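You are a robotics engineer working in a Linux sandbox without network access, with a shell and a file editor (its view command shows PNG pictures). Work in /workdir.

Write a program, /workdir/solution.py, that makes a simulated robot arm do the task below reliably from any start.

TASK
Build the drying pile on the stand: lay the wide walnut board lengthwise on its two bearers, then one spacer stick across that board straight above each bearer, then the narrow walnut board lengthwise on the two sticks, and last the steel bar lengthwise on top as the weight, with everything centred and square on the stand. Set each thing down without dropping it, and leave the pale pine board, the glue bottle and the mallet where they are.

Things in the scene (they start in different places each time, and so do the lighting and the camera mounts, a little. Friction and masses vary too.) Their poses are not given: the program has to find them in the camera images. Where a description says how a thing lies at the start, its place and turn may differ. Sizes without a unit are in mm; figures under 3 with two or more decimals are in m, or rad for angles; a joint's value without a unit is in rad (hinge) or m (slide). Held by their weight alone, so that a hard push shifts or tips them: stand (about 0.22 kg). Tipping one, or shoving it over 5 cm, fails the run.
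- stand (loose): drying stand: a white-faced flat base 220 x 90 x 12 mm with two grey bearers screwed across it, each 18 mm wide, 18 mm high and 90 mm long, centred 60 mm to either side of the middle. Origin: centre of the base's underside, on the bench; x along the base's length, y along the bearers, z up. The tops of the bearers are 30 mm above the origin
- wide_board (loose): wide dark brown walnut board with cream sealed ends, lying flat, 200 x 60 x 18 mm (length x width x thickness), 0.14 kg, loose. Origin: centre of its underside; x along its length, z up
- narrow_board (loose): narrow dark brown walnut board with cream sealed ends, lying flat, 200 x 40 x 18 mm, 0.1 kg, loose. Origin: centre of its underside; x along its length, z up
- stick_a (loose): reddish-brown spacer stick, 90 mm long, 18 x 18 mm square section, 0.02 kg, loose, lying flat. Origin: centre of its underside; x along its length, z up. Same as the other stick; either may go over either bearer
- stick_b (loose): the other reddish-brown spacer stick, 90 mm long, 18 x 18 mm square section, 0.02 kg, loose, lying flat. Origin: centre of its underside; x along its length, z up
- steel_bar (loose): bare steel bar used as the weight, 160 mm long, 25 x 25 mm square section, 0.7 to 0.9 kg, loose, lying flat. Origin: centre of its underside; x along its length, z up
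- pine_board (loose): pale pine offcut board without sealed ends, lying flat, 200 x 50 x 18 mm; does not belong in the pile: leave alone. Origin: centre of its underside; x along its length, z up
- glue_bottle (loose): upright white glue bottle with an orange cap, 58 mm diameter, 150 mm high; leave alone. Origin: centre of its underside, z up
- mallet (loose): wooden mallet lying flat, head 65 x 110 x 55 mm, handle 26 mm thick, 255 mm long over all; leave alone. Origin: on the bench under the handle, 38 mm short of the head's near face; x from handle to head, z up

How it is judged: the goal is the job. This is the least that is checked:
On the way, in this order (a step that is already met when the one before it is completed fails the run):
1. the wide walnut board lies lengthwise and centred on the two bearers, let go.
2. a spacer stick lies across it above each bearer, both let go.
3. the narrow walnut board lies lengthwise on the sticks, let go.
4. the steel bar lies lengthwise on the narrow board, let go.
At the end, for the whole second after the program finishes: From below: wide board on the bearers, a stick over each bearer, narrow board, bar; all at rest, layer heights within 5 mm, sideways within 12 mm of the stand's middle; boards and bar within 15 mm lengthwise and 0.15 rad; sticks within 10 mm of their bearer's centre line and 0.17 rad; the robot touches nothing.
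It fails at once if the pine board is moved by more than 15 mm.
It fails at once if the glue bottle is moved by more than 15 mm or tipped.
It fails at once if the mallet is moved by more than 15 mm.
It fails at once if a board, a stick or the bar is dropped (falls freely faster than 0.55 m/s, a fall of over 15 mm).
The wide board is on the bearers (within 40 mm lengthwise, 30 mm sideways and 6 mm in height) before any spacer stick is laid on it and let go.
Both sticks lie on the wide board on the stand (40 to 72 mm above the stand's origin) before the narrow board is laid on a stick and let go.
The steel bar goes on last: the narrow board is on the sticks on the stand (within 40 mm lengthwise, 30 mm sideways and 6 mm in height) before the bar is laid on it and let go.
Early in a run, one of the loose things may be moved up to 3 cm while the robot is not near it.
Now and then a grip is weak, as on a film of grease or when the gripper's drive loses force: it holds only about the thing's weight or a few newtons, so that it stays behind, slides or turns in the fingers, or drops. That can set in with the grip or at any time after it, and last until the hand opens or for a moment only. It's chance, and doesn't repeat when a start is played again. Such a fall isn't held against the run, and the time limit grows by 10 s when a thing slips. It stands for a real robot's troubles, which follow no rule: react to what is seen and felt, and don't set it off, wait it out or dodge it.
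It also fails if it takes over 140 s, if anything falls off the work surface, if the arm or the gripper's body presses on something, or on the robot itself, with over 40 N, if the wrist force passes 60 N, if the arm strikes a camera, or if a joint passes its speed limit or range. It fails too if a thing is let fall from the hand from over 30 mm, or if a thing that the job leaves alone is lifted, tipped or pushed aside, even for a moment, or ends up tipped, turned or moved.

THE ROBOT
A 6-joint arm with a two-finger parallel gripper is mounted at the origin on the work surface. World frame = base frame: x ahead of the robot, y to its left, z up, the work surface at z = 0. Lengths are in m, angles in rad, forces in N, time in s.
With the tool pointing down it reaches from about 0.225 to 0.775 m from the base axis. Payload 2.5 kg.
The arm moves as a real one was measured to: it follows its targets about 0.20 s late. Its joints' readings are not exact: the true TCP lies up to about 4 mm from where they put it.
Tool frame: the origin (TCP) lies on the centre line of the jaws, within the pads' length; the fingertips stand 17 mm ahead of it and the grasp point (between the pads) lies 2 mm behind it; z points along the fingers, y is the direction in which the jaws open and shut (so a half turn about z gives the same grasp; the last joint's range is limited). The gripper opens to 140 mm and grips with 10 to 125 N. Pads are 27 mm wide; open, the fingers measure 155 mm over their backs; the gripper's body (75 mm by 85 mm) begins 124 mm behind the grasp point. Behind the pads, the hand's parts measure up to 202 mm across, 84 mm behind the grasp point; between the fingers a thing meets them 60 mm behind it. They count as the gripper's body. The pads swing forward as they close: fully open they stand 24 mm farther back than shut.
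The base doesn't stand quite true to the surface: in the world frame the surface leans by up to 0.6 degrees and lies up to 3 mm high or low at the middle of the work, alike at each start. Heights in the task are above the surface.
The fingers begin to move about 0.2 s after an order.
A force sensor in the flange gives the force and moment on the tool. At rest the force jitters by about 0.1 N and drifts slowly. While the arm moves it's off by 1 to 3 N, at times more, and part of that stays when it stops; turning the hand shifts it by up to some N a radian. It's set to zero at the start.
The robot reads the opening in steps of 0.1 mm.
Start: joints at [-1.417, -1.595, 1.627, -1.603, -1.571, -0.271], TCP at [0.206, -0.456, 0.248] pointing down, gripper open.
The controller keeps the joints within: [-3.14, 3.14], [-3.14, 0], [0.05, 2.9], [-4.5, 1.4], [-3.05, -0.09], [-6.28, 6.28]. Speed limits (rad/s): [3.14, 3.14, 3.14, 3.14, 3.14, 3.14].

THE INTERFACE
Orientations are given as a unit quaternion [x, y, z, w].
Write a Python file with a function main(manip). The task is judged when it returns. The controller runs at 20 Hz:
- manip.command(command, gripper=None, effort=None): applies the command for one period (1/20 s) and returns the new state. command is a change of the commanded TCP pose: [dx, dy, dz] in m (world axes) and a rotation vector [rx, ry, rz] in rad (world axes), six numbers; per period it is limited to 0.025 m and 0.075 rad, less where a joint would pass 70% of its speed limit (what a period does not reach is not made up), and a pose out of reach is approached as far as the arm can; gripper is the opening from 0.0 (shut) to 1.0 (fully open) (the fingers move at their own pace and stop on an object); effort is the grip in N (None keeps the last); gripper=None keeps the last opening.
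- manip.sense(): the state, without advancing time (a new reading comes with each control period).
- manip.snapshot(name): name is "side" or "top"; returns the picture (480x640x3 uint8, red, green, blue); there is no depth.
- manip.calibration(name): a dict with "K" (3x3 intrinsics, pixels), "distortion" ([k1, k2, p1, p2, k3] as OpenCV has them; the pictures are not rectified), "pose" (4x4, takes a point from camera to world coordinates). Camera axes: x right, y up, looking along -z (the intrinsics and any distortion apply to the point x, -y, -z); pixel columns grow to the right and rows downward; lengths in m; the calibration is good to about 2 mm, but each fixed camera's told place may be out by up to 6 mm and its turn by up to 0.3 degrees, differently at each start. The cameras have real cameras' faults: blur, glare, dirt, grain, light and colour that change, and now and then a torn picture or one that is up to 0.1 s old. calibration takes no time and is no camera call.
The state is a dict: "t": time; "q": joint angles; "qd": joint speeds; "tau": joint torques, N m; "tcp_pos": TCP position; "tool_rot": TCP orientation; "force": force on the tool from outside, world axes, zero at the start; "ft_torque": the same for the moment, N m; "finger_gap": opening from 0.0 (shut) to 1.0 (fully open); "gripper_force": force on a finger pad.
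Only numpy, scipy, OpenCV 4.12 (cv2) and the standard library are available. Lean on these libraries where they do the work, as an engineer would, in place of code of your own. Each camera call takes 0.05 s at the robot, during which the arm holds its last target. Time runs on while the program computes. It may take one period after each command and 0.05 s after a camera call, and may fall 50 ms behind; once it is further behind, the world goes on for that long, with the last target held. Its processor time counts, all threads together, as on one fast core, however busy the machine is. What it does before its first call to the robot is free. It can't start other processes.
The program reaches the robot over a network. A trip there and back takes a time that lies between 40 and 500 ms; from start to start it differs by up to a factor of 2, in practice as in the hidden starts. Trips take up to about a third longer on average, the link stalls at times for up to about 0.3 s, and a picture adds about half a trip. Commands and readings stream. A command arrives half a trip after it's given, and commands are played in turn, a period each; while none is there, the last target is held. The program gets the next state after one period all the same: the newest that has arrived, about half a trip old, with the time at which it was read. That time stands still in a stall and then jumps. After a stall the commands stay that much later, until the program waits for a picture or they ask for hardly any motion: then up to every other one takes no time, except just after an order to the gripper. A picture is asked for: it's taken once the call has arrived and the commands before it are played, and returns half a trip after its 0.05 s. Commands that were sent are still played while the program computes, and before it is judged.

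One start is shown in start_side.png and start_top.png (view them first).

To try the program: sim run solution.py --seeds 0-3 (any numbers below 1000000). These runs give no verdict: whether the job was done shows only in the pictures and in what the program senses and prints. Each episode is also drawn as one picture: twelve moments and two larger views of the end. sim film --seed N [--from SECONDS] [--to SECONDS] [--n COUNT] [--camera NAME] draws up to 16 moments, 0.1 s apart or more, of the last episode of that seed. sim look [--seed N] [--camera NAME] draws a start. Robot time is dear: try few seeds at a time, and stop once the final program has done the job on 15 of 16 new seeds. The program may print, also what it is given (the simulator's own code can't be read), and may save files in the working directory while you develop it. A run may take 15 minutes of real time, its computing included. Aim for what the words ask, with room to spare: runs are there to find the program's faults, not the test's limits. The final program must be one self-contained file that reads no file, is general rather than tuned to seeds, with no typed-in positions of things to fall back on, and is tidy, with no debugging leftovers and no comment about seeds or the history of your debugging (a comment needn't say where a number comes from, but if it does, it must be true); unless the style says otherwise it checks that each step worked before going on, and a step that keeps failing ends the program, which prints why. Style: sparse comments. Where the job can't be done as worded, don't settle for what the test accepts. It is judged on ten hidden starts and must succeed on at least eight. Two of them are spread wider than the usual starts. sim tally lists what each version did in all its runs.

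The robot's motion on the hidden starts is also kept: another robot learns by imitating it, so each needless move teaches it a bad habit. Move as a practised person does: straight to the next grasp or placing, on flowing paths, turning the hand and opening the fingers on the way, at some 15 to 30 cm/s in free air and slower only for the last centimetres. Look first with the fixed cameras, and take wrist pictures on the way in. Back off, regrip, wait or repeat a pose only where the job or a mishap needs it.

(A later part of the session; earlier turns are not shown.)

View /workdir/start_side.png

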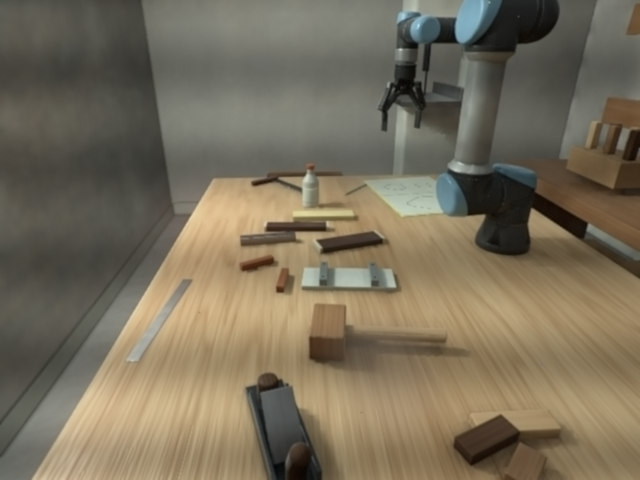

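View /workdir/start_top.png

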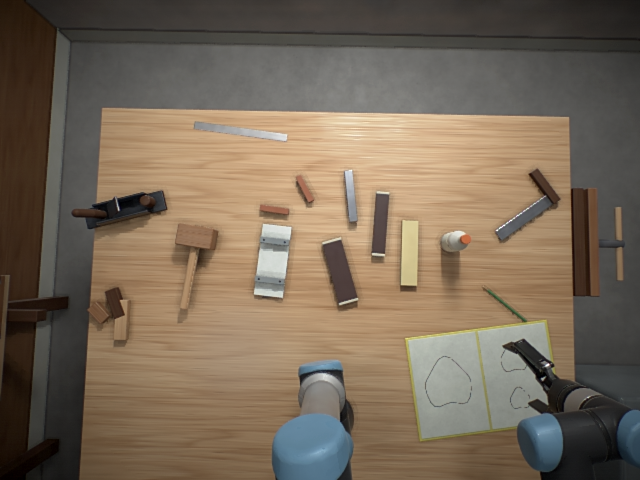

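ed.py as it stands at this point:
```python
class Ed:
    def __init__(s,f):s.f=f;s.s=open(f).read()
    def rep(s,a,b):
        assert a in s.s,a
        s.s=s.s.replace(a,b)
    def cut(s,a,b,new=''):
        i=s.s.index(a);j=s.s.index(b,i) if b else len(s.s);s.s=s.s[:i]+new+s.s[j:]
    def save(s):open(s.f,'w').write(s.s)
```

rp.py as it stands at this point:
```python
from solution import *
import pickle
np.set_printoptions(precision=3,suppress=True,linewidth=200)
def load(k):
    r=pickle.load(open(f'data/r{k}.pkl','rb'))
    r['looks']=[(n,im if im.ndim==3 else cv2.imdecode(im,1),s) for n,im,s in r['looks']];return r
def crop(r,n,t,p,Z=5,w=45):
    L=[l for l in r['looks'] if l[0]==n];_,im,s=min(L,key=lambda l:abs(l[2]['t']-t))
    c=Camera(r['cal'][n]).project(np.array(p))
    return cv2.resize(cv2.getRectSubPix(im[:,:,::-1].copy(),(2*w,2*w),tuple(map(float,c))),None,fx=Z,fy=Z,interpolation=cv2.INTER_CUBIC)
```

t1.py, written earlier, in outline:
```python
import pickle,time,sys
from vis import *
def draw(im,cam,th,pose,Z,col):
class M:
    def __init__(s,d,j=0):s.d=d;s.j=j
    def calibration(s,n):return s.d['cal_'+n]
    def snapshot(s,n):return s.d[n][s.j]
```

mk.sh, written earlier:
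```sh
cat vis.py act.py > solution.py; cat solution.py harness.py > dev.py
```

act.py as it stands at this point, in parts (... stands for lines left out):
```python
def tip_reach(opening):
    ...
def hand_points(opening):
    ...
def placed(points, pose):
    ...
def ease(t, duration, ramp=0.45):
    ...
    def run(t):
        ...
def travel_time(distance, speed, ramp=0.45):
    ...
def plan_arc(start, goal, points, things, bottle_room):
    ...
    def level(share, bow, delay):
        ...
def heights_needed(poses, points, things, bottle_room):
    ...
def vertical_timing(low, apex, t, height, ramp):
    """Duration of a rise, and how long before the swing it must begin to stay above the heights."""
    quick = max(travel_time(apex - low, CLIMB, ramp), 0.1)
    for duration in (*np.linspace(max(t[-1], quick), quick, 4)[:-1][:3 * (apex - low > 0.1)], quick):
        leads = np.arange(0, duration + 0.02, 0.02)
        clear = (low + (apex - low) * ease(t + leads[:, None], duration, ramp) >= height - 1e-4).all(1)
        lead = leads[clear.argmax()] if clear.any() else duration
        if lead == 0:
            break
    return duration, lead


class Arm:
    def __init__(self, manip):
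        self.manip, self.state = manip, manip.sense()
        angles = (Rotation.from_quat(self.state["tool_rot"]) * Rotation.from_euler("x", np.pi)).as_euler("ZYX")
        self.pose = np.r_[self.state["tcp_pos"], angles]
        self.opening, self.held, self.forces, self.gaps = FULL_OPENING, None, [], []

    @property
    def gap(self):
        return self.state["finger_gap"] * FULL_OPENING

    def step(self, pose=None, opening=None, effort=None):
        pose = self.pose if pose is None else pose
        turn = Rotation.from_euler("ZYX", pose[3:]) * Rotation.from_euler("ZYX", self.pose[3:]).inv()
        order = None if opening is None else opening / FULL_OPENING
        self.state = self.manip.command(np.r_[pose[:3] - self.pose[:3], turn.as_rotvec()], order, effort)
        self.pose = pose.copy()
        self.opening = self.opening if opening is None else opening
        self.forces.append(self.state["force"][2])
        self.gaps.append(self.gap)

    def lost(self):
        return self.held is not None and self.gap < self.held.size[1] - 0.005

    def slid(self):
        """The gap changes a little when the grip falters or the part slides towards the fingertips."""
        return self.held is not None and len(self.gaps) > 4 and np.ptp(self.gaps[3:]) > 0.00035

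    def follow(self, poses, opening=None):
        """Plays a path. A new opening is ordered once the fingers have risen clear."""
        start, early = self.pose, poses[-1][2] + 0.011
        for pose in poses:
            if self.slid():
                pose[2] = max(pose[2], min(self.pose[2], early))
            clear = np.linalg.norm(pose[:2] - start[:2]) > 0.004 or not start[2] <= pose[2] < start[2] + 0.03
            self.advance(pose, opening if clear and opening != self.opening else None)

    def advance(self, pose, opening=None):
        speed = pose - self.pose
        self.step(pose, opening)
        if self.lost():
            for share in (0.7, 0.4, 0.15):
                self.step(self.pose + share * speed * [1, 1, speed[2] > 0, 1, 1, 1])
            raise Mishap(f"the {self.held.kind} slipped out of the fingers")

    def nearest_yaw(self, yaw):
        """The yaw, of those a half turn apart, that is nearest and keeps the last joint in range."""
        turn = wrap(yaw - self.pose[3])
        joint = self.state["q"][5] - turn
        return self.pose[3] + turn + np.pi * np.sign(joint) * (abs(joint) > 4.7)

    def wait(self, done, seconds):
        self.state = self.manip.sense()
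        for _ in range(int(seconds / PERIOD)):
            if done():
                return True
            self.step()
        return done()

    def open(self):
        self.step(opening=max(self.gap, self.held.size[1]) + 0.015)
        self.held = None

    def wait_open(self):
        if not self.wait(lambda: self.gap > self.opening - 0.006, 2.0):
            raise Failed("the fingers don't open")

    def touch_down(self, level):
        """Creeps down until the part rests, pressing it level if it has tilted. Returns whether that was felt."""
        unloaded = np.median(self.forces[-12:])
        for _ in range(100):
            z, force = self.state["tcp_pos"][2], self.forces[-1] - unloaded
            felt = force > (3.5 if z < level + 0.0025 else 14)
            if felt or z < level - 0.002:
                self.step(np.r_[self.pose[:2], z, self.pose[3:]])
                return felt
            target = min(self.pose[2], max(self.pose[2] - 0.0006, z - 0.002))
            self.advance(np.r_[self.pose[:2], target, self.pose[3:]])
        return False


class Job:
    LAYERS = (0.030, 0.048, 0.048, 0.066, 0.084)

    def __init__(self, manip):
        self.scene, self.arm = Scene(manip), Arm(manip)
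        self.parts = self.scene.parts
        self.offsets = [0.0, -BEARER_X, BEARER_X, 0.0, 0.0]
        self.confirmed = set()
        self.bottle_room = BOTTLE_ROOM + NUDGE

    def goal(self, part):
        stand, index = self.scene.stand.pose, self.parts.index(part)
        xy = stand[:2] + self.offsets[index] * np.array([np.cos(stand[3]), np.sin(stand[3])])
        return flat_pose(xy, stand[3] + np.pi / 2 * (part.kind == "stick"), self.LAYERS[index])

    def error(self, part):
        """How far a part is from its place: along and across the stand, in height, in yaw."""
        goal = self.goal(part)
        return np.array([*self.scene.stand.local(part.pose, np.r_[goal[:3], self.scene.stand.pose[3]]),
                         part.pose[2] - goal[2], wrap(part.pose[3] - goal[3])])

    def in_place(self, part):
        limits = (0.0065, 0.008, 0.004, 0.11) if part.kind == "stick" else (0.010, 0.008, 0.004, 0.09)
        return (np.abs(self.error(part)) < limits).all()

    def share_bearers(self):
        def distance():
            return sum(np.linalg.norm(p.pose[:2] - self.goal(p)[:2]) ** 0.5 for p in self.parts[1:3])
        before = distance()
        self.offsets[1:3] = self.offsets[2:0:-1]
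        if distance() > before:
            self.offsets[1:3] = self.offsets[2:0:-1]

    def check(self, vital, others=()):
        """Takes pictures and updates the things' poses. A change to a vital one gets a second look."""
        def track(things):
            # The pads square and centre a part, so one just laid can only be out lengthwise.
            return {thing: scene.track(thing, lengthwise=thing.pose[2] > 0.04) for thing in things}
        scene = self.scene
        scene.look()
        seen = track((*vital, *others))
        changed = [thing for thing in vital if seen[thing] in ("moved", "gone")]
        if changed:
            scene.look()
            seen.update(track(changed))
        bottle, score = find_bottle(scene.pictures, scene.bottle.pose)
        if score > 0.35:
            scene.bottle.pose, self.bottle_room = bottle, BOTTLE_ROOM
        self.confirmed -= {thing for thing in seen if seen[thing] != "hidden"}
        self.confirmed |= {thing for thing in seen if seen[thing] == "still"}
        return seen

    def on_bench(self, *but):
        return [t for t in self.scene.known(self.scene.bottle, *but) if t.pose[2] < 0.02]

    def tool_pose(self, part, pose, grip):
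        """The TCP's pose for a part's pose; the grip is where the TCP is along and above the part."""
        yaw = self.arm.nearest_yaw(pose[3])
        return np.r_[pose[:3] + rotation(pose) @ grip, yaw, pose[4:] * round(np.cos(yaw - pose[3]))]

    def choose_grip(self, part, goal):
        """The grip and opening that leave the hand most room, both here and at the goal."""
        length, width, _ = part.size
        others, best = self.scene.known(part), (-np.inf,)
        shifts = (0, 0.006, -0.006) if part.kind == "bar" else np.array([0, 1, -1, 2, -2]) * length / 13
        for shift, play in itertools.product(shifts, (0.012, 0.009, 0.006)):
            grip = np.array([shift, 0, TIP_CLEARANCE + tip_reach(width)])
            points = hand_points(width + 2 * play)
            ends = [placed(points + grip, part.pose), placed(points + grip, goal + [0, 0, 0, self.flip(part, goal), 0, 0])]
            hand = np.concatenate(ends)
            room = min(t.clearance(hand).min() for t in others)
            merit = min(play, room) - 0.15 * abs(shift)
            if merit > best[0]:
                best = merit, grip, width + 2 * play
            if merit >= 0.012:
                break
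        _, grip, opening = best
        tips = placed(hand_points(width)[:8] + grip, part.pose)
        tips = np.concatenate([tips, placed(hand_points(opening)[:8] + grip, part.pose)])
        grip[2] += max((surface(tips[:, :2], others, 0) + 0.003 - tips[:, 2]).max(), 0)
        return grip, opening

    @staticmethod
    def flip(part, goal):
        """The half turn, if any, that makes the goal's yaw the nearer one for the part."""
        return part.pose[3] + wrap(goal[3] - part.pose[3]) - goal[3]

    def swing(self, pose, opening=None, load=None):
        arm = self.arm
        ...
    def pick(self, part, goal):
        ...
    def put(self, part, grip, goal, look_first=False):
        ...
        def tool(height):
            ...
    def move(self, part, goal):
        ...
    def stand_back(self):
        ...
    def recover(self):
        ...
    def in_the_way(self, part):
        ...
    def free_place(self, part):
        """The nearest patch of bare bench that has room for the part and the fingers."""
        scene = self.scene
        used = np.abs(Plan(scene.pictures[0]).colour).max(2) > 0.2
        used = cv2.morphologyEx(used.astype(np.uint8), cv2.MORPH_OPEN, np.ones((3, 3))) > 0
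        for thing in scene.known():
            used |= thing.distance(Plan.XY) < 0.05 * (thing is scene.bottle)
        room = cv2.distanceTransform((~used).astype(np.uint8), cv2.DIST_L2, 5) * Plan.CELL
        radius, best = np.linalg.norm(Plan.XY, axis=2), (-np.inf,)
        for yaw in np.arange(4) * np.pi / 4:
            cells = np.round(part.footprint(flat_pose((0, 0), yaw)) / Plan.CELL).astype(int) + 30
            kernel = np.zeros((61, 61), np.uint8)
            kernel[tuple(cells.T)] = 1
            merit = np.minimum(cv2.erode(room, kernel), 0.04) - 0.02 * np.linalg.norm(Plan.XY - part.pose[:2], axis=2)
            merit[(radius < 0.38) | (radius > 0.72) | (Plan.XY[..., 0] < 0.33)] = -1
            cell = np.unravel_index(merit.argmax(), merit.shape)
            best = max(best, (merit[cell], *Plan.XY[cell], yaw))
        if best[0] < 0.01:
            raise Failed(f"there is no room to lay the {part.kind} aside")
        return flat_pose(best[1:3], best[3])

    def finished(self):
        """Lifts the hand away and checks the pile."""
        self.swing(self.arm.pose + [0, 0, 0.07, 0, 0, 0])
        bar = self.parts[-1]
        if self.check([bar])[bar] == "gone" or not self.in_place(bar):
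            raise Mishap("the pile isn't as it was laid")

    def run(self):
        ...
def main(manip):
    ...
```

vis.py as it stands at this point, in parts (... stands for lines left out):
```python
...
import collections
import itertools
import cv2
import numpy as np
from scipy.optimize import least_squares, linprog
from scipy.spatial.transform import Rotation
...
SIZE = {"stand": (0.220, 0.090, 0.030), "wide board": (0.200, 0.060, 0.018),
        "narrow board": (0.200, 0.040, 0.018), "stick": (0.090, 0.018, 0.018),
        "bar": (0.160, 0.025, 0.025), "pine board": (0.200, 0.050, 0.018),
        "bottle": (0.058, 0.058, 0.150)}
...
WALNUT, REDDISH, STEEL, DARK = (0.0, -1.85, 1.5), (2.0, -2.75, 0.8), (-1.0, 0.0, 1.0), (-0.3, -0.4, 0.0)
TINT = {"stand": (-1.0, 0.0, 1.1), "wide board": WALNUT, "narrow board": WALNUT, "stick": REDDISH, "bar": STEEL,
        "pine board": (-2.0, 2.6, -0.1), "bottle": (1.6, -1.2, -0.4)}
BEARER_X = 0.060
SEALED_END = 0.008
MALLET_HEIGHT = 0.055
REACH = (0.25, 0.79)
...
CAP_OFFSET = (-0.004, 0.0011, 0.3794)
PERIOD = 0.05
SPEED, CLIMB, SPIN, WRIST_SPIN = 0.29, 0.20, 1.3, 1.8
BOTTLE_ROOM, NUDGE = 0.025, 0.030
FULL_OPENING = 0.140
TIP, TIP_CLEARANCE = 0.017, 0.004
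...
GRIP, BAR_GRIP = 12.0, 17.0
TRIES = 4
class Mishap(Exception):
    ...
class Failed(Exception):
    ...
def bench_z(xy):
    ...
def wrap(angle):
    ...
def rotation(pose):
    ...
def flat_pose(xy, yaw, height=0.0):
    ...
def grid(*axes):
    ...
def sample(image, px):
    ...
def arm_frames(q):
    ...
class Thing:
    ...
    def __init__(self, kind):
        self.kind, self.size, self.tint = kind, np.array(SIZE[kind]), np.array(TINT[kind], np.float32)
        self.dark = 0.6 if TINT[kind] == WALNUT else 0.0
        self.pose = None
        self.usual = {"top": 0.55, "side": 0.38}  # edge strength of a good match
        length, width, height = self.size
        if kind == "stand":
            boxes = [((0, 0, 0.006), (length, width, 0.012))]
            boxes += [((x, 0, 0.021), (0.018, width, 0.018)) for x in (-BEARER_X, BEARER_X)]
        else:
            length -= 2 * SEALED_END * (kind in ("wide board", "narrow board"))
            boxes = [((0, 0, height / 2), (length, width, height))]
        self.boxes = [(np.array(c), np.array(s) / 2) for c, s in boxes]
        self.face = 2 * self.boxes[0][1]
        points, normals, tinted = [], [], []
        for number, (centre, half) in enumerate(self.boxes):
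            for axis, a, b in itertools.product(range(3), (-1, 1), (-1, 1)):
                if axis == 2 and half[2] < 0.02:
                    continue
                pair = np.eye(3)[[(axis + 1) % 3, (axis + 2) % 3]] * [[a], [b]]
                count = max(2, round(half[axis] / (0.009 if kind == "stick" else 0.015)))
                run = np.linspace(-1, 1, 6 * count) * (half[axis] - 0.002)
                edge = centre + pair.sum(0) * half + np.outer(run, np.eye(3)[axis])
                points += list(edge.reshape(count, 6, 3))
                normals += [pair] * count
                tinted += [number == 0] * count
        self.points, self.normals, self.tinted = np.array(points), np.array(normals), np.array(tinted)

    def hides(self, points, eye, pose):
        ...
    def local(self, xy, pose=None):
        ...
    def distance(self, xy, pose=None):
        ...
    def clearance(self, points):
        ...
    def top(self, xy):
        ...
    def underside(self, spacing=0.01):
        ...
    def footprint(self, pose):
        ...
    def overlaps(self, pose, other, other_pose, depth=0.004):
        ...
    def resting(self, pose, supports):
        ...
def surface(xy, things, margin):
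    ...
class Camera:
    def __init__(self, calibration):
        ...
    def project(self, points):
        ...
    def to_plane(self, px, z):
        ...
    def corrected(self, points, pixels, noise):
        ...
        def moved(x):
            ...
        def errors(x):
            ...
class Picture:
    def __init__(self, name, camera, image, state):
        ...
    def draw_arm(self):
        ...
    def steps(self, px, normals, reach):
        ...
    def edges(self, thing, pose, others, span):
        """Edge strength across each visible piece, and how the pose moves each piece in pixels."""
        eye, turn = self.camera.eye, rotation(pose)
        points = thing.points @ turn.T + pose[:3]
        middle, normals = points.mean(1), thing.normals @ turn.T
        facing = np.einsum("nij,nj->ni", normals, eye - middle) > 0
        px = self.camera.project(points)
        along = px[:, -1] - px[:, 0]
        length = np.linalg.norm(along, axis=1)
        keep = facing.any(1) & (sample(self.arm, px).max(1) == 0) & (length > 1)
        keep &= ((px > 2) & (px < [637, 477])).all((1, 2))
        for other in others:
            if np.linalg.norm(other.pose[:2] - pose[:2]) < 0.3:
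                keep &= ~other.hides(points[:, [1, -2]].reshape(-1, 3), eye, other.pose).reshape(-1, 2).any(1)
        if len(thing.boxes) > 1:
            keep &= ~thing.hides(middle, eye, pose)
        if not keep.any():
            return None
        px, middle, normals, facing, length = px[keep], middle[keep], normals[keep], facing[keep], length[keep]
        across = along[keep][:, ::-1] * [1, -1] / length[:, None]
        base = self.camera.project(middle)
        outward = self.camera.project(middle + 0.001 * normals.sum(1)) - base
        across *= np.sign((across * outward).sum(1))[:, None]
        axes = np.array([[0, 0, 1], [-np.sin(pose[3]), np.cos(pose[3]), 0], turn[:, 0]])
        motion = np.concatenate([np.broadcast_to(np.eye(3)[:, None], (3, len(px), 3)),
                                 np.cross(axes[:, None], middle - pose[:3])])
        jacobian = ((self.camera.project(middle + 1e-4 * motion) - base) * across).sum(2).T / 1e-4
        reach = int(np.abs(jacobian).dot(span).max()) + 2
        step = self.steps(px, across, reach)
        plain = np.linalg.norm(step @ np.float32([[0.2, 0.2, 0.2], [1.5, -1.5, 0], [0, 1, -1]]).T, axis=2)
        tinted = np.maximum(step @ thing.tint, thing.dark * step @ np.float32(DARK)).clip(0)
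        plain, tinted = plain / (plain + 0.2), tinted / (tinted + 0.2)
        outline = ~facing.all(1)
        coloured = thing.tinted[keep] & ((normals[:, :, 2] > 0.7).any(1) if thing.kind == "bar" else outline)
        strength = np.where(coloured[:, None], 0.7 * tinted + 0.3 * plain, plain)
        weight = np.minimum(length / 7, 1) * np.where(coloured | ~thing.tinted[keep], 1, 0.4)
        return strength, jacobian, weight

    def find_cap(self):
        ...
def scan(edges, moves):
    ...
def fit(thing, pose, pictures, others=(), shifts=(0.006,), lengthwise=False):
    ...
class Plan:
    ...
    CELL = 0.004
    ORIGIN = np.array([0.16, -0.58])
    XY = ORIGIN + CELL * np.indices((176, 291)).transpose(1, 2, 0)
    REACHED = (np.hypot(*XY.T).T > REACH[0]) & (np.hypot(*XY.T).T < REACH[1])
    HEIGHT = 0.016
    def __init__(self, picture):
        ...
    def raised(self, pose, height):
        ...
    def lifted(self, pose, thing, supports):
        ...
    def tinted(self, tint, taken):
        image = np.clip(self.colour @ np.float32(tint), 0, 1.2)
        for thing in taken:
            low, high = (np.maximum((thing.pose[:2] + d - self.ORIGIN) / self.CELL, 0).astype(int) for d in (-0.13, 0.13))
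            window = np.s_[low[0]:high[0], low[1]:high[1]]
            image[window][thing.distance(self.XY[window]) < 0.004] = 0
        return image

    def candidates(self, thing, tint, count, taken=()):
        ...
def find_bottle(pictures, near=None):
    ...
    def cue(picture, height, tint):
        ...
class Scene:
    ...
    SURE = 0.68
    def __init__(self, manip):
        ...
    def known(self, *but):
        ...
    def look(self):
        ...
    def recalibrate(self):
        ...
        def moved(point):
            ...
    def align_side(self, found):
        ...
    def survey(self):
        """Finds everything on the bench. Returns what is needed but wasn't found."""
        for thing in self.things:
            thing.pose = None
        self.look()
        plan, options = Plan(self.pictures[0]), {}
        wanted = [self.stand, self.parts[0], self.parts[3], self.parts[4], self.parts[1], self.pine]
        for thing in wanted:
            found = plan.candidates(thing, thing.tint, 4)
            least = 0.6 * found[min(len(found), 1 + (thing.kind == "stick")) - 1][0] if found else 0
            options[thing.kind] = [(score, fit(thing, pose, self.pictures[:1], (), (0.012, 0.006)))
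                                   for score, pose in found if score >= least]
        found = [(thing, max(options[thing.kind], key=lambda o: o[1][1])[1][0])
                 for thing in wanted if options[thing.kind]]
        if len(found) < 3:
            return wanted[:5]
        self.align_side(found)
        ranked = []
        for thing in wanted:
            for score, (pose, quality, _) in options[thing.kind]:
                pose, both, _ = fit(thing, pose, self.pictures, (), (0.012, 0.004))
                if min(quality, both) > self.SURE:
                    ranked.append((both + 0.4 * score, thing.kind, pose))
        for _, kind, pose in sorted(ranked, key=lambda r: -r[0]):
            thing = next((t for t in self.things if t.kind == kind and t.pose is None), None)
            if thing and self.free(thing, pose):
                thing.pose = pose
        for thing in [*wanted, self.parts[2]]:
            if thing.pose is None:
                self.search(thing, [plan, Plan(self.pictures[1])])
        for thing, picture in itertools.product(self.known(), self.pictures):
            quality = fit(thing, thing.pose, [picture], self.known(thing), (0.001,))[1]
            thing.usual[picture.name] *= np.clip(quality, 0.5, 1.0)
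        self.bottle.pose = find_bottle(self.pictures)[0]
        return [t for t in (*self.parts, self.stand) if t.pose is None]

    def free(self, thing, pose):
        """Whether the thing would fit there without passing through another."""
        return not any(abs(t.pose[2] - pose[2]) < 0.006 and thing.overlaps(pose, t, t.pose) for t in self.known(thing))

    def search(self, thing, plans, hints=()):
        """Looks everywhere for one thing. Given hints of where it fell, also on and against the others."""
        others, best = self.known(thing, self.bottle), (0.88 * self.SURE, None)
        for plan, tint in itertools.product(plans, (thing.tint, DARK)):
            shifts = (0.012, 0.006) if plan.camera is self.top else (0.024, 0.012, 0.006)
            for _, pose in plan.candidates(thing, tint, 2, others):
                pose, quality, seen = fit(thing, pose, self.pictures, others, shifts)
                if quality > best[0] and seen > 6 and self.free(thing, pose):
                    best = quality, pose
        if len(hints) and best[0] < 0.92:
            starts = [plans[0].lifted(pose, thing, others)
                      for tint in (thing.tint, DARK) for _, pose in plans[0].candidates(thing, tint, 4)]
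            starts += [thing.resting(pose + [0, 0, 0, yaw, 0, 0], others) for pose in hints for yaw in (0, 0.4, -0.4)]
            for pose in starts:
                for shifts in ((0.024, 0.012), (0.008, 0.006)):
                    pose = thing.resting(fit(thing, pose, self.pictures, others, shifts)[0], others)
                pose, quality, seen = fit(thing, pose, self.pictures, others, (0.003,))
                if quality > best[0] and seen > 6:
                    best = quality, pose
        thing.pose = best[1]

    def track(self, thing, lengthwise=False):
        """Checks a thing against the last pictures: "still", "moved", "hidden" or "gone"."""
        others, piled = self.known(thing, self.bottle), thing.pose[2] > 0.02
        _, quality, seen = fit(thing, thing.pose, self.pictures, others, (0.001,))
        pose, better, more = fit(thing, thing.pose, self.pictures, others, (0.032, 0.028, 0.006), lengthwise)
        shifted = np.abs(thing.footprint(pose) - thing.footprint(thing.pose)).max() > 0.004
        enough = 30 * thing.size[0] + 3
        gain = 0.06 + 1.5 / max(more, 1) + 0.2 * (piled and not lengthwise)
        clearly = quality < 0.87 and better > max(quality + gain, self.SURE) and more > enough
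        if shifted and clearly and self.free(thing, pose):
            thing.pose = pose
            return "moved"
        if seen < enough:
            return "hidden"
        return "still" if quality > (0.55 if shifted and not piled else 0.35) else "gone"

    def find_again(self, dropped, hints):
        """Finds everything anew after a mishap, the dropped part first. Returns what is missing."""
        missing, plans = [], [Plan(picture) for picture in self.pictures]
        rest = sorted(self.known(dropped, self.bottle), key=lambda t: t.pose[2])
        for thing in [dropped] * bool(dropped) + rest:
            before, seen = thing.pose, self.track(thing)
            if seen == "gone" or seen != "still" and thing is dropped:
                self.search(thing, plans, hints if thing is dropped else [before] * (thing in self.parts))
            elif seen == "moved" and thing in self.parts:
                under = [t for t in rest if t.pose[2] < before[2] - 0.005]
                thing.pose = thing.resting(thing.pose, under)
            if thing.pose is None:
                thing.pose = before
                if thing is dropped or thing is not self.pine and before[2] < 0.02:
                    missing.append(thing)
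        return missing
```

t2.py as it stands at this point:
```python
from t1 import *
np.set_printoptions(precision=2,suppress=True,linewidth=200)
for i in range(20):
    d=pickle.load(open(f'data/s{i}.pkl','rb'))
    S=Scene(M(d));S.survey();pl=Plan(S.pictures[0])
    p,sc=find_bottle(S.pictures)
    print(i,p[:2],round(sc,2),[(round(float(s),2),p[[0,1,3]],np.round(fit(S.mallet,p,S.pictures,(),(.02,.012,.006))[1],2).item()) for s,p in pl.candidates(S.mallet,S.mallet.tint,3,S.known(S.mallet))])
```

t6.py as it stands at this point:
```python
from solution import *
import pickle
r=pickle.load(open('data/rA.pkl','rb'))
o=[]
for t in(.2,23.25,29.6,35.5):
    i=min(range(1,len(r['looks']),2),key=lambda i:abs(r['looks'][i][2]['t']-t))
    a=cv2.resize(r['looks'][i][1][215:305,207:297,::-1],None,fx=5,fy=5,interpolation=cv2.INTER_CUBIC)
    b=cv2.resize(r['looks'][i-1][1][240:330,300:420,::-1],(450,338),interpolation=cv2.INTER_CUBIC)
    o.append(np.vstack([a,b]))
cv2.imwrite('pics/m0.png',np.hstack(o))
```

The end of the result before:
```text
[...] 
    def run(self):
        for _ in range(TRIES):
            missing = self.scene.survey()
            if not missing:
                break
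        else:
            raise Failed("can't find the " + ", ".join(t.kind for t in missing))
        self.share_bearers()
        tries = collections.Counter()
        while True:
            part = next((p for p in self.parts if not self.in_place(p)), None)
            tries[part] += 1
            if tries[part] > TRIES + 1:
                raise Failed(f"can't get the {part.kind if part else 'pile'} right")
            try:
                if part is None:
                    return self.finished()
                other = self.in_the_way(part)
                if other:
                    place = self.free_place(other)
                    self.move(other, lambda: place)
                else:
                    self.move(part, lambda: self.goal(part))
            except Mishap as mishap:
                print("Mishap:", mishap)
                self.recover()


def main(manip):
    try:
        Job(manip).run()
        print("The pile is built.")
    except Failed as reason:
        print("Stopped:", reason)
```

```bash
cd /workdir; python3 - <<'E'
from ed import Ed
a=Ed('act.py')
a.rep("        self.swing(self.arm.pose + [0, 0, 0.07, 0, 0, 0])\n","        self.swing(np.r_[self.arm.pose[:2], 0.18, self.arm.pose[3:]])\n")
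a.rep('''            ends = [placed(points + grip, part.pose), placed(points + grip, goal + [0, 0, 0, self.flip(part, goal), 0, 0])]
            hand = np.concatenate(ends)
''','''            hand = np.concatenate([placed(points + grip, pose) for pose in (part.pose, goal)])
''')
a.rep('''        length, width, _ = part.size
''','''        length, width, _ = part.size
        goal = np.r_[goal[:3], part.pose[3] + wrap(goal[3] - part.pose[3]), goal[4:]]
''')
a.cut("    @staticmethod\n    def flip","    def swing")
a.save()
v=Ed('vis.py')
v.rep('''            low, high = (np.maximum((thing.pose[:2] + d - self.ORIGIN) / self.CELL, 0).astype(int) for d in (-0.13, 0.13))
''','''            low, high = ((thing.pose[:2] + [[-0.13], [0.13]] - self.ORIGIN) / self.CELL).clip(0).astype(int)
''');v.save()
E
sh mk.sh; cat > t8.py <<'E'
from rp import *
from t1 import M
import sys
rng=np.random.default_rng(int(sys.argv[1]));bad=0;n=0
for i in range(20):
    d=pickle.load(open(f'data/s{i}.pkl','rb'));S=Scene(M(d));S.survey()
    for k in range(2):
        e=dict(d)
        for c in('top','side'):
            im=d[c][1].astype(np.float32);mean=im.mean()
            im*=rng.uniform(55,175 if c=='top' else 150)/mean*rng.uniform(.92,1.08,3)
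            yy,xx=np.mgrid[:480,:640];im+=(rng.uniform(0,70)*np.exp(-((xx-rng.uniform(200,450))**2+(yy-rng.uniform(180,300))**2)/2/50**2))[...,None]
            im=cv2.GaussianBlur(im,(0,0),rng.uniform(.1,.9))+rng.normal(0,rng.uniform(0,9),im.shape)
            e[c]=[im.clip(0,255).astype(np.uint8)]
        T=Scene(M(e));miss=T.survey();n+=1
        err=[(a.kind,round(1000*min([np.linalg.norm(a.pose[:2]-b.pose[:2]) for b in T.known() if b.kind==a.kind]+[9]))) for a in S.known()]
        err=[x for x in err if x[1]>(12 if x[0]=='bottle' else 4)]
        if err:bad+=1;print(i,k,err,e['top'][0].mean().round(),e['side'][0].mean().round())
print(bad,n)
E
cat > t9.py <<'E'
from rp import *
rng=np.random.default_rng(0)
class R:
    def __init__(s,r):s.r=r;s.i=0
    def calibration(s,n):return s.r['cal'][n]
    def snapshot(s,n):
        l=s.r['looks'][s.i];s.i+=1;assert l[0]==n;s.s=l[2];return l[1]
    def sense(s):return s.s
for k in '438974 421491 422551 431434 431862 452643 428915 442149 441071'.split():
    r=load(k);S=Scene(R(r));S.survey();S.look();msg=k
    for th in (S.parts[0],S.stand):
        if th is S.stand:
            for _ in range(5):
                S.look();S.track(th);st=S.pictures[0].state
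                if np.linalg.norm(st['tcp_pos'][:2]-th.pose[:2])<.045:break
            S.parts[0].pose=np.r_[st['tcp_pos']-[0,0,.018],th.pose[3:]]
        S.track(th);p=th.pose.copy();res=[]
        for j in range(14):
            a=rng.uniform(0,6.3);m=rng.uniform(.008,.03);th.pose=p+[m*np.cos(a),m*np.sin(a),0,rng.uniform(-.12,.12),0,0]
            s=S.track(th);res.append('%s%d'%(s[0],np.linalg.norm(th.pose[:2]-p[:2])*1000))
        th.pose=p;msg+='\n   '+th.kind[:5]+' '+' '.join(res)
    print(msg)
E
export OMP_NUM_THREADS=1; (python3 t8.py 0 > a.txt & python3 t8.py 1 > b.txt & python3 t9.py > c.txt; wait); cat a.txt b.txt c.txt
```

```text
0 1 [('stand', 9000)] 148.0 60.0
5 1 [('bar', 821), ('stand', 9000)] 170.0 136.0
7 1 [('stick', 5)] 147.0 103.0
8 0 [('pine board', 43), ('bottle', 18)] 145.0 76.0
8 1 [('bottle', 18)] 144.0 99.0
9 0 [('pine board', 31)] 83.0 102.0
11 0 [('stick', 5), ('bar', 9000)] 141.0 78.0
15 1 [('wide board', 5), ('bottle', 13)] 164.0 75.0
16 0 [('narrow board', 7)] 165.0 156.0
19 1 [('stick', 5), ('pine board', 9000)] 154.0 149.0
10 40
0 1 [('stand', 9000)] 163.0 65.0
10 0 [('stick', 5)] 150.0 141.0
2 40
438974
   wide  m3 m3 m2 m2 s8 m3 s17 m2 m2 m3 m3 m3 m3 m3
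   stand m0 m0 m0 m0 m0 m0 m1 m0 m0 m0 m0 m0 m0 m0
421491
   wide  m0 m0 m0 m0 m0 m0 m0 m0 m0 m0 m0 m0 m0 m0
   stand m1 m1 m1 m0 m0 m1 m1 m0 m0 m1 m1 m1 m1 m1
422551
   wide  s19 m0 m0 m0 s13 m0 s28 m0 m0 m0 m0 m0 m0 m0
   stand m5 s9 m4 m6 m4 m4 s14 m6 m5 s18 m6 m4 m6 m4
431434
   wide  m1 m1 m1 m1 s17 m1 m1 m1 s17 m1 s18 m1 s10 m1
   stand m1 m0 m1 m1 m0 m1 m1 m0 m0 m0 m1 m1 m0 m1
431862
   wide  m1 m1 m1 m1 m1 m1 m1 m1 m1 s9 m1 m1 m1 m1
   stand m2 m2 m2 m2 m2 m2 s9 m2 s8 m2 m2 m2 m2 m2
452643
   wide  s12 m0 m0 m0 m0 s18 m0 m0 s26 s13 m0 m0 m0 m0
   stand m3 m3 m11 m1 m2 m3 m1 m1 m3 m12 m12 m3 m12 m12
428915
   wide  m0 m0 m0 m0 m0 m0 m0 m0 m0 m0 m0 m0 m0 m0
   stand m1 m3 m0 m3 m10 m4 m4 m1 m4 m5 m4 m10 m4 m5
442149
   wide  m0 m0 m0 m0 m0 m0 m0 m0 m0 m0 m0 m0 m0 m0
   stand m7 m5 m7 s10 m7 m7 m8 m7 m0 m7 m7 m8 m7 m7
441071
   wide  m0 m0 m0 m0 m0 m0 m0 m0 m0 m0 m0 m0 m0 m1
   stand m2 m1 m2 m2 m2 m2 m2 m2 m1 m2 m2 m2 m2 m2
```

```bash
cd /workdir; python3 - <<'E'
from ed import Ed
v=Ed('vis.py')
v.rep('''                if axis == 2 and half[2] < 0.02:
                    continue
''','')
v.rep("count = max(2, round(half[axis] / (0.009 if kind == \"stick\" else 0.015)))","count = max(1 + (axis < 2), round(half[axis] / (0.009 if kind == \"stick\" else 0.015)))")
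v.rep("points, normals, tinted = [], [], []","points, normals, tinted, weights = [], [], [], []")
v.rep('''                tinted += [number == 0] * count
        self.points, self.normals, self.tinted = np.array(points), np.array(normals), np.array(tinted)
''','''                tinted += [number == 0] * count
                weights += [1.8 if axis and kind != "stand" else 1.0] * count  # only the ends fix it lengthwise
        self.points, self.normals, self.tinted, self.weights = map(np.array, (points, normals, tinted, weights))
''')
v.rep("weight = np.minimum(length / 7, 1) *","weight = thing.weights[keep] * np.minimum(length / 7, 1) *")
v.save()
E
sh mk.sh; cat >> t8.py <<'E'
E
sed -i 's/        if err:bad+=1;/        if err:pickle.dump((e,[(a.kind,a.pose) for a in S.known()]),open(f"data\/x{sys.argv[1]}_{i}_{k}.pkl","wb"));bad+=1;/' t8.py
export OMP_NUM_THREADS=1; (python3 t8.py 0 > a.txt & python3 t8.py 1 > b.txt & python3 t9.py > c.txt; wait); cat a.txt b.txt c.txt
cat > t10.py <<'E'
from rp import *
from t1 import M
import glob
o=[]
for f in sorted(glob.glob('data/x*.pkl')):
    e,tr=pickle.load(open(f,'rb'));T=Scene(M(e));T.survey();pl=[Plan(p) for p in T.pictures]
    for k,p in tr:
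        if k in('bottle','pine board') or min([np.linalg.norm(p[:2]-b.pose[:2]) for b in T.known() if b.kind==k]+[9])<.012:continue
        th=Thing(k);print(f,k,'truth q',[round(fit(th,p,P)[1],2) for P in(T.pictures[:1],T.pictures[1:],T.pictures)],[(b.pose[:2],fit(th,b.pose,T.pictures)[1]) for b in T.known() if b.kind==k])
        for P in pl:print('    ',[[(round(float(s),2),int(1000*np.linalg.norm(c[:2]-p[:2]))) for s,c in P.candidates(th,t,4)] for t in(th.tint,DARK)])
        o.append(np.hstack([e['top'][0][120:380,140:540],e['side'][0][140:400,160:560]])[:,:,::-1])
cv2.imwrite('pics/m0.png',np.vstack(o))
E
python3 t10.py
```

View /workdir/pics/m0.png

```text
0 1 [('stand', 9000)] 148.0 60.0
5 1 [('bar', 821), ('stand', 9000), ('pine board', 549)] 170.0 136.0
8 0 [('bottle', 16)] 145.0 76.0
8 1 [('bottle', 18)] 144.0 99.0
11 0 [('stick', 5), ('bar', 9000)] 141.0 78.0
11 1 [('bar', 9000)] 167.0 125.0
15 1 [('wide board', 5), ('bottle', 13)] 164.0 75.0
16 0 [('narrow board', 7)] 165.0 156.0
19 1 [('pine board', 9000)] 154.0 149.0
9 40
0 1 [('stand', 9000)] 163.0 65.0
9 1 [('pine board', 481)] 77.0 68.0
2 40
438974
   wide  m1 m2 m1 m2 s8 m2 s17 m1 m2 m2 m2 m1 m2 m2
   stand m0 m0 m0 m0 m0 m0 m1 m0 m0 m0 m0 m0 m0 m0
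421491
   wide  m0 m0 m0 m0 m0 m0 m0 m0 m0 m0 m0 m0 m0 m0
   stand m0 m1 m0 m1 m0 m1 m1 m0 m0 m1 m1 m1 m1 m1
422551
   wide  s19 m0 m0 m0 s13 m0 m0 m0 m0 m0 m0 m0 m0 m0
   stand m5 s9 m4 m4 m4 m7 m6 m4 m4 s18 m5 m2 m6 m3
431434
   wide  m0 m0 m0 m0 m0 m0 m0 m0 m0 m0 m0 m0 s10 m0
   stand m1 m1 m1 m1 m1 m1 m1 m1 m1 m1 s15 m1 m1 m1
431862
   wide  m0 m0 m0 m0 m0 m0 m0 m0 m0 m0 m0 m0 m0 m0
   stand m2 m2 m2 m2 m2 m2 m2 m2 s8 m2 m2 m2 m2 m2
452643
   wide  s12 m0 m0 m0 m0 m0 m0 m0 m0 s13 m0 m0 m0 m0
   stand m2 m2 m12 m0 m2 m2 m1 m0 m3 m11 m3 m2 m12 m1
428915
   wide  m0 m0 m0 m0 m0 m0 m0 m0 m0 m0 m0 m0 m0 m0
   stand m2 m1 m2 m1 m11 m3 m2 m2 m2 m2 m2 m11 m2 m11
442149
   wide  m0 m0 m0 m0 m0 m0 m0 m0 m0 m0 m0 m0 m0 m0
   stand m0 m0 m7 s10 m11 m7 m0 m7 m0 m7 m10 m7 m10 m7
441071
   wide  m0 m0 m0 m0 m0 m0 m0 m0 m0 m0 m0 m0 m0 m0
   stand m1 m1 m1 m1 m1 m1 m1 m1 m1 m1 m1 m1 m1 m1
data/x0_0_1.pkl stand truth q [np.float64(0.47), np.float64(0.78), np.float64(0.59)] []
     [[(0.22, 589), (0.21, 371), (0.17, 236), (0.17, 148)], [(0.36, 287), (0.18, 397), (0.18, 257), (0.16, 374)]]
     [[(0.35, 13), (0.12, 179), (0.12, 296), (0.08, 445)], [(0.29, 283), (0.29, 262), (0.23, 207), (0.21, 399)]]
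data/x0_11_0.pkl bar truth q [np.float64(0.63), np.float64(0.54), np.float64(0.59)] []
     [[(0.26, 6), (0.22, 291), (0.22, 188), (0.16, 573)], [(0.23, 194), (0.19, 286), (0.16, 148), (0.13, 355)]]
     [[(0.29, 9), (0.21, 165), (0.2, 232), (0.16, 611)], [(0.36, 48), (0.29, 213), (0.29, 333), (0.26, 182)]]
data/x0_11_1.pkl bar truth q [np.float64(0.6), np.float64(0.62), np.float64(0.59)] []
     [[(0.33, 1), (0.2, 192), (0.15, 265), (0.15, 289)], [(0.22, 194), (0.17, 109), (0.17, 148), (0.15, 269)]]
     [[(0.29, 9), (0.28, 232), (0.19, 159), (0.15, 448)], [(0.37, 48), (0.34, 331), (0.29, 213), (0.27, 159)]]
data/x0_5_1.pkl bar truth q [np.float64(0.55), np.float64(0.71), np.float64(0.56)] [(array([ 0.266, -0.52 ]), np.float64(0.5940650747668456))]
     [[(0.3, 806), (0.26, 828), (0.25, 572), (0.2, 754)], [(0.52, 16), (0.4, 806), (0.35, 327), (0.32, 563)]]
     [[(0.23, 9), (0.22, 319), (0.2, 329), (0.19, 101)], [(0.41, 40), (0.41, 347), (0.35, 282), (0.35, 744)]]
data/x0_5_1.pkl stand truth q [np.float64(0.19), np.float64(0.7), np.float64(0.41)] []
     [[(0.17, 908), (0.13, 736), (0.11, 465), (0.11, 752)], [(0.34, 450), (0.31, 701), (0.23, 200), (0.17, 115)]]
     [[(0.14, 2), (0.11, 264), (0.09, 771)], [(0.49, 452), (0.41, 690), (0.28, 217), (0.25, 156)]]
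data/x1_0_1.pkl stand truth q [np.float64(0.33), np.float64(0.91), np.float64(0.54)] []
     [[(0.18, 589), (0.17, 371), (0.14, 308), (0.13, 349)], [(0.38, 287), (0.18, 397), (0.17, 382), (0.16, 636)]]
     [[(0.38, 6), (0.15, 391), (0.14, 197), (0.1, 528)], [(0.31, 293), (0.28, 281), (0.24, 400), (0.24, 182)]]
```

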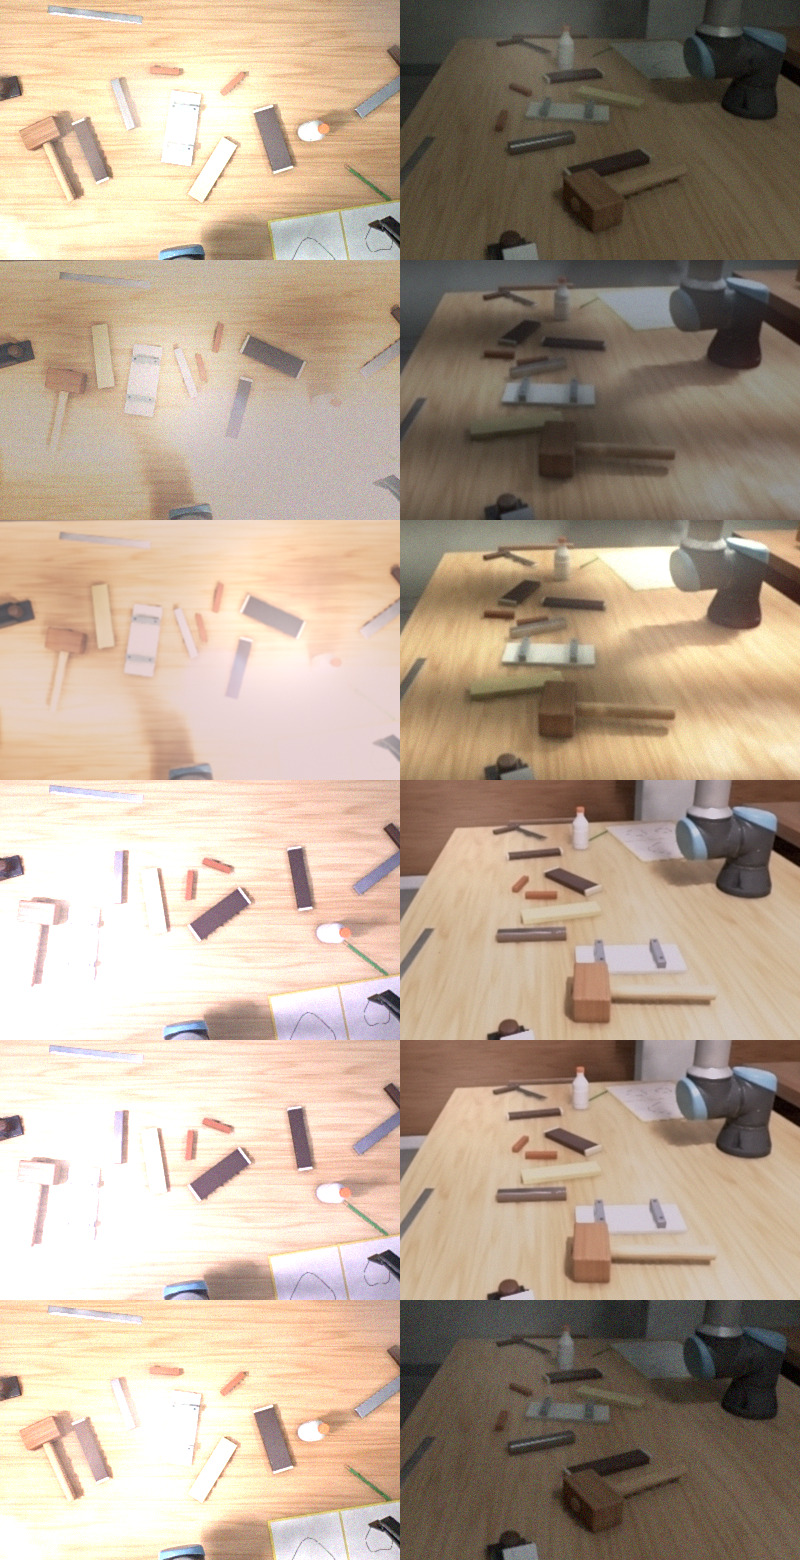

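```bash
cd /workdir; python3 - <<'E'
from ed import Ed
v=Ed('vis.py')
v.cut("    def search(","        if len(hints)",'''    def search(self, thing, plans, least, hints=()):
        """Looks everywhere for one thing. Given hints of where it fell, also on and against the others."""
        def quality(pose):
            views = [fit(thing, pose, [picture], others, (0.002,)) for picture in self.pictures]
            return np.mean([q for _, q, seen in views if seen > 4] or 0.0)
        others, best = self.known(thing, self.bottle), (least, None)
        for plan, tint in itertools.product(plans, (thing.tint, DARK)):
            shifts = (0.012, 0.006) if plan.camera is self.top else (0.024, 0.012, 0.006)
            for _, pose in plan.candidates(thing, tint, 2, others):
                pose = fit(thing, pose, self.pictures, others, shifts)[0]
                if self.free(thing, pose):
                    best = max(best, (quality(pose), pose), key=lambda found: found[0])
''')
v.cut("                pose, quality, seen = fit(thing, pose, self.pictures, others, (0.003,))","        thing.pose = best[1]",'''                best = max(best, (quality(pose), pose), key=lambda found: found[0])
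''')
v.rep("self.search(thing, [plan, Plan(self.pictures[1])])","self.search(thing, [plan, Plan(self.pictures[1])], 0.6 if thing is self.pine else 0.42)")
v.rep("self.search(thing, plans, hints if","self.search(thing, plans, 0.55, hints if")
v.save()
s=open('t9.py').read()
s=s.replace("s=S.track(th);res","p1=th.pose.copy();s=S.track(th)\n            if s=='still':O=S.known(th,S.bottle);print('  miss',k,th.kind,(p1-p)[:2]*1000,'local',np.array(th.local(p1[:2],p))*1000,np.round(fit(th,p1,S.pictures,O,(.001,))[1:],2),np.round(fit(th,p,S.pictures,O,(.001,))[1:],2),np.round(fit(th,p1,S.pictures,O,(.032,.028,.006))[1:],2),fit(th,p,S.pictures[:1],O,(.001,))[2])\n            res")
open('t9.py','w').write(s)
E
sh mk.sh;export OMP_NUM_THREADS=1; (python3 t8.py 0 > a.txt & python3 t8.py 2 > b.txt & python3 t9.py > c.txt; wait); cat a.txt b.txt; grep miss c.txt
```

```text
8 0 [('bottle', 16)] 145.0 76.0
8 1 [('bottle', 18)] 144.0 99.0
11 0 [('stick', 5)] 141.0 78.0
15 1 [('wide board', 5), ('bottle', 13)] 164.0 75.0
16 0 [('narrow board', 7)] 165.0 156.0
19 1 [('pine board', 9000)] 154.0 149.0
6 40
2 0 [('wide board', 572)] 165.0 134.0
8 0 [('pine board', 9000), ('bottle', 16)] 156.0 130.0
9 0 [('pine board', 480)] 112.0 83.0
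9 1 [('stick', 177), ('pine board', 481)] 66.0 70.0
13 1 [('pine board', 9000)] 161.0 125.0
15 0 [('stick', 5), ('bottle', 13)] 158.0 109.0
15 1 [('bottle', 13)] 142.0 113.0
7 40
  miss 438974 wide board [ 5.558 -6.744] local [ 3.362 -8.066] [ 0.95 29.03] [ 1.11 28.84] [ 1.11 28.8 ] 7.3999999999999995
  miss 438974 wide board [-5.399 16.435] local [-0.399 17.295] [ 0.87 28.36] [ 1.11 28.84] [ 1.11 28.61] 7.3999999999999995
  miss 422551 wide board [ 14.322 -12.841] local [19.229  0.509] [ 0.87 25.98] [ 1.14 24.2 ] [ 1.13 24.2 ] 1.8
  miss 422551 wide board [  8.759 -10.19 ] local [13.366 -1.386] [ 0.91 24.19] [ 1.14 24.2 ] [ 1.14 24.2 ] 1.8
  miss 422551 stand [-1.379 -9.835] local [-0.036 -9.931] [ 0.96 35.26] [ 0.98 36.09] [ 0.99 37.93] 5.671418643120436
  miss 422551 stand [  6.937 -17.425] local [  9.231 -16.326] [ 0.87 37.65] [ 0.98 36.09] [ 0.99 37.46] 5.671418643120436
  miss 431434 wide board [-9.046 -4.411] local [-1.697 -9.92 ] [ 0.88 25.67] [ 1.14 24.69] [ 1.13 24.5 ] 3.52
  miss 431434 stand [ -4.882 -14.411] local [ -3.957 -14.692] [ 0.87 47.92] [ 1.08 56.92] [ 1.08 57.74] 8.00128175673084
  miss 431862 stand [6.705 4.559] local [7.059 3.988] [ 0.99 48.84] [ 1.06 47.73] [ 1.07 48.86] 16.004846980050015
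  miss 452643 wide board [-12.758  -2.408] local [-12.956  -0.829] [ 0.88 23.9 ] [ 1.29 23.65] [ 1.29 23.68] 0
  miss 452643 wide board [-13.542   1.952] local [-13.202   3.594] [ 0.89 22.01] [ 1.29 23.65] [ 1.28 23.63] 0
  miss 442149 stand [  0.564 -10.561] local [  1.855 -10.412] [ 0.96 38.19] [ 1.   39.22] [ 1.   39.84] 4.986671796586023
```

```bash
cd /workdir; sed -i 's/np.clip(quality, 0.5, 1.0)/np.clip(quality, 0.5, 1.3)/; s/clearly = quality < 0.87/clearly = quality < 0.88/' vis.py; sh mk.sh; rm data/x[01]_*; python3 t10.py; python3 t9.py | grep miss
```

View /workdir/pics/m0.png

```text
data/x2_2_0.pkl wide board truth q [np.float64(0.97), np.float64(1.0), np.float64(0.98)] [(array([ 0.156, -0.279]), np.float64(0.7033516907315875))]
     [[(0.33, 474), (0.33, 563), (0.27, 247), (0.23, 566)], [(0.5, 14), (0.31, 237), (0.3, 231), (0.23, 150)]]
     [[(0.48, 7), (0.27, 188), (0.25, 220), (0.2, 499)], [(0.55, 12), (0.46, 182), (0.36, 220), (0.19, 230)]]
data/x2_9_1.pkl stick truth q [np.float64(0.65), np.float64(0.57), np.float64(0.61)] [(array([0.694, 0.216]), np.float64(0.7385365042496987)), (array([ 0.477, -0.377]), np.float64(0.5439575398881826))]
     [[(0.55, 170), (0.5, 2), (0.31, 202), (0.31, 338)], [(0.45, 168), (0.44, 419), (0.39, 377), (0.33, 299)]]
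     [[(0.35, 193), (0.33, 447), (0.24, 210), (0.22, 384)], [(0.47, 448), (0.38, 201), (0.35, 557), (0.33, 419)]]
  miss 422551 stand [-1.379 -9.835] local [-0.036 -9.931] [ 0.96 35.26] [ 0.98 36.09] [ 0.99 37.93] 5.671418643120436
  miss 431862 stand [6.705 4.559] local [7.059 3.988] [ 0.99 48.84] [ 1.06 47.73] [ 1.07 48.86] 16.004846980050015
  miss 442149 stand [  0.564 -10.561] local [  1.855 -10.412] [ 0.96 38.19] [ 1.   39.22] [ 1.   39.84] 4.986671796586023
```

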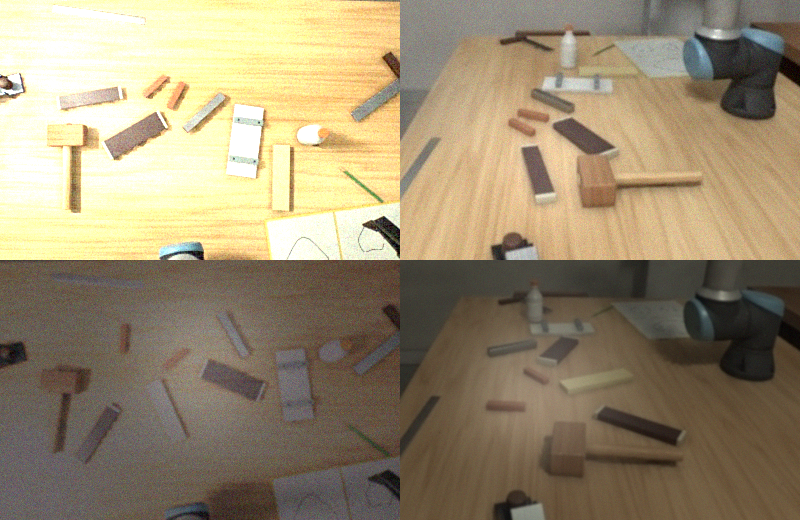

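```bash
cd /workdir; python3 - <<'E'
from ed import Ed
v=Ed('vis.py')
v.rep("ranked.append((both + 0.4 * score, thing.kind, pose))","ranked.append((both + 0.4 * score, both, thing.kind, pose))")
v.cut("        for _, kind, pose in sorted(ranked","        for thing, picture in",'''        doubtful = dict.fromkeys(self.things[:-1])
        for _, quality, kind, pose in sorted(ranked, key=lambda r: -r[0]):
            thing = next((t for t in self.things if t.kind == kind and t.pose is None), None)
            if thing and self.free(thing, pose):
                thing.pose = pose
                if quality > 0.8:
                    del doubtful[thing]
        plans = [plan, Plan(self.pictures[1])] if doubtful else []
        for thing in doubtful:
            self.search(thing, plans, 0.6 if thing is self.pine else 0.42)
''')
v.rep('''        for plan, tint in itertools.product(plans, (thing.tint, DARK)):
            shifts''','''        if thing.pose is not None and quality(thing.pose) > least:
            best = quality(thing.pose), thing.pose
        for plan, tint in itertools.product(plans, (thing.tint, DARK)):
            shifts''')
v.save()
a=Ed('act.py')
a.cut("        def track(things):","        scene = self.scene\n        scene.look()",'''        def track(things):
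            return {thing: self.track(thing) for thing in things}
''')
a.rep('''    def check(self, vital''','''    def track(self, thing):
        """The pads square and centre a part, so one just laid is checked lengthwise."""
        seen = self.scene.track(thing, lengthwise=thing.pose[2] > 0.02)
        if thing is self.parts[0] and thing.pose[2] > 0.02 and seen != "moved":
            return self.scene.track(thing)
        return seen

    def check(self, vital''')
a.cut("        def track(things):","        scene = self.scene\n        scene.look()")
a.rep("seen = track((*vital, *others))","seen = {thing: self.track(thing) for thing in (*vital, *others)}")
a.rep("seen.update(track(changed))","seen.update({thing: self.track(thing) for thing in changed})")
a.save()
E
sh mk.sh;export OMP_NUM_THREADS=1; (python3 t8.py 0 > a.txt & python3 t8.py 2 > b.txt & python3 t8.py 3 > c.txt; wait); cat a.txt b.txt c.txt; python3 - <<'E'
from rp import *
from t1 import M
import time
for i in range(20):
    d=pickle.load(open(f'data/s{i}.pkl','rb'));t=time.process_time();S=Scene(M(d));print(S.survey(),round(time.process_time()-t,2),end='; ')
E
```

```text
8 0 [('bottle', 16)] 145.0 76.0
8 1 [('bottle', 18)] 144.0 99.0
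11 0 [('stick', 5)] 141.0 78.0
15 1 [('wide board', 5), ('bottle', 13)] 164.0 75.0
16 0 [('narrow board', 7)] 165.0 156.0
19 1 [('pine board', 9000)] 154.0 149.0
6 40
8 0 [('pine board', 9000), ('bottle', 16)] 156.0 130.0
9 1 [('pine board', 481)] 66.0 70.0
13 1 [('pine board', 9000)] 161.0 125.0
15 0 [('stick', 5), ('bottle', 13)] 158.0 109.0
15 1 [('bottle', 13)] 142.0 113.0
5 40
8 0 [('pine board', 31), ('bottle', 14)] 145.0 67.0
8 1 [('pine board', 9000), ('bottle', 14)] 142.0 96.0
11 0 [('stick', 8)] 123.0 112.0
3 40
[] 0.92; [] 0.38; [] 0.46; [] 0.49; [] 0.48; [] 0.94; [] 0.45; [] 0.47; [] 0.43; [] 1.24; [] 0.44; [] 1.89; [] 0.44; [] 0.45; [] 0.46; [] 0.48; [] 0.72; [] 0.93; [] 0.41; [] 0.41;
```

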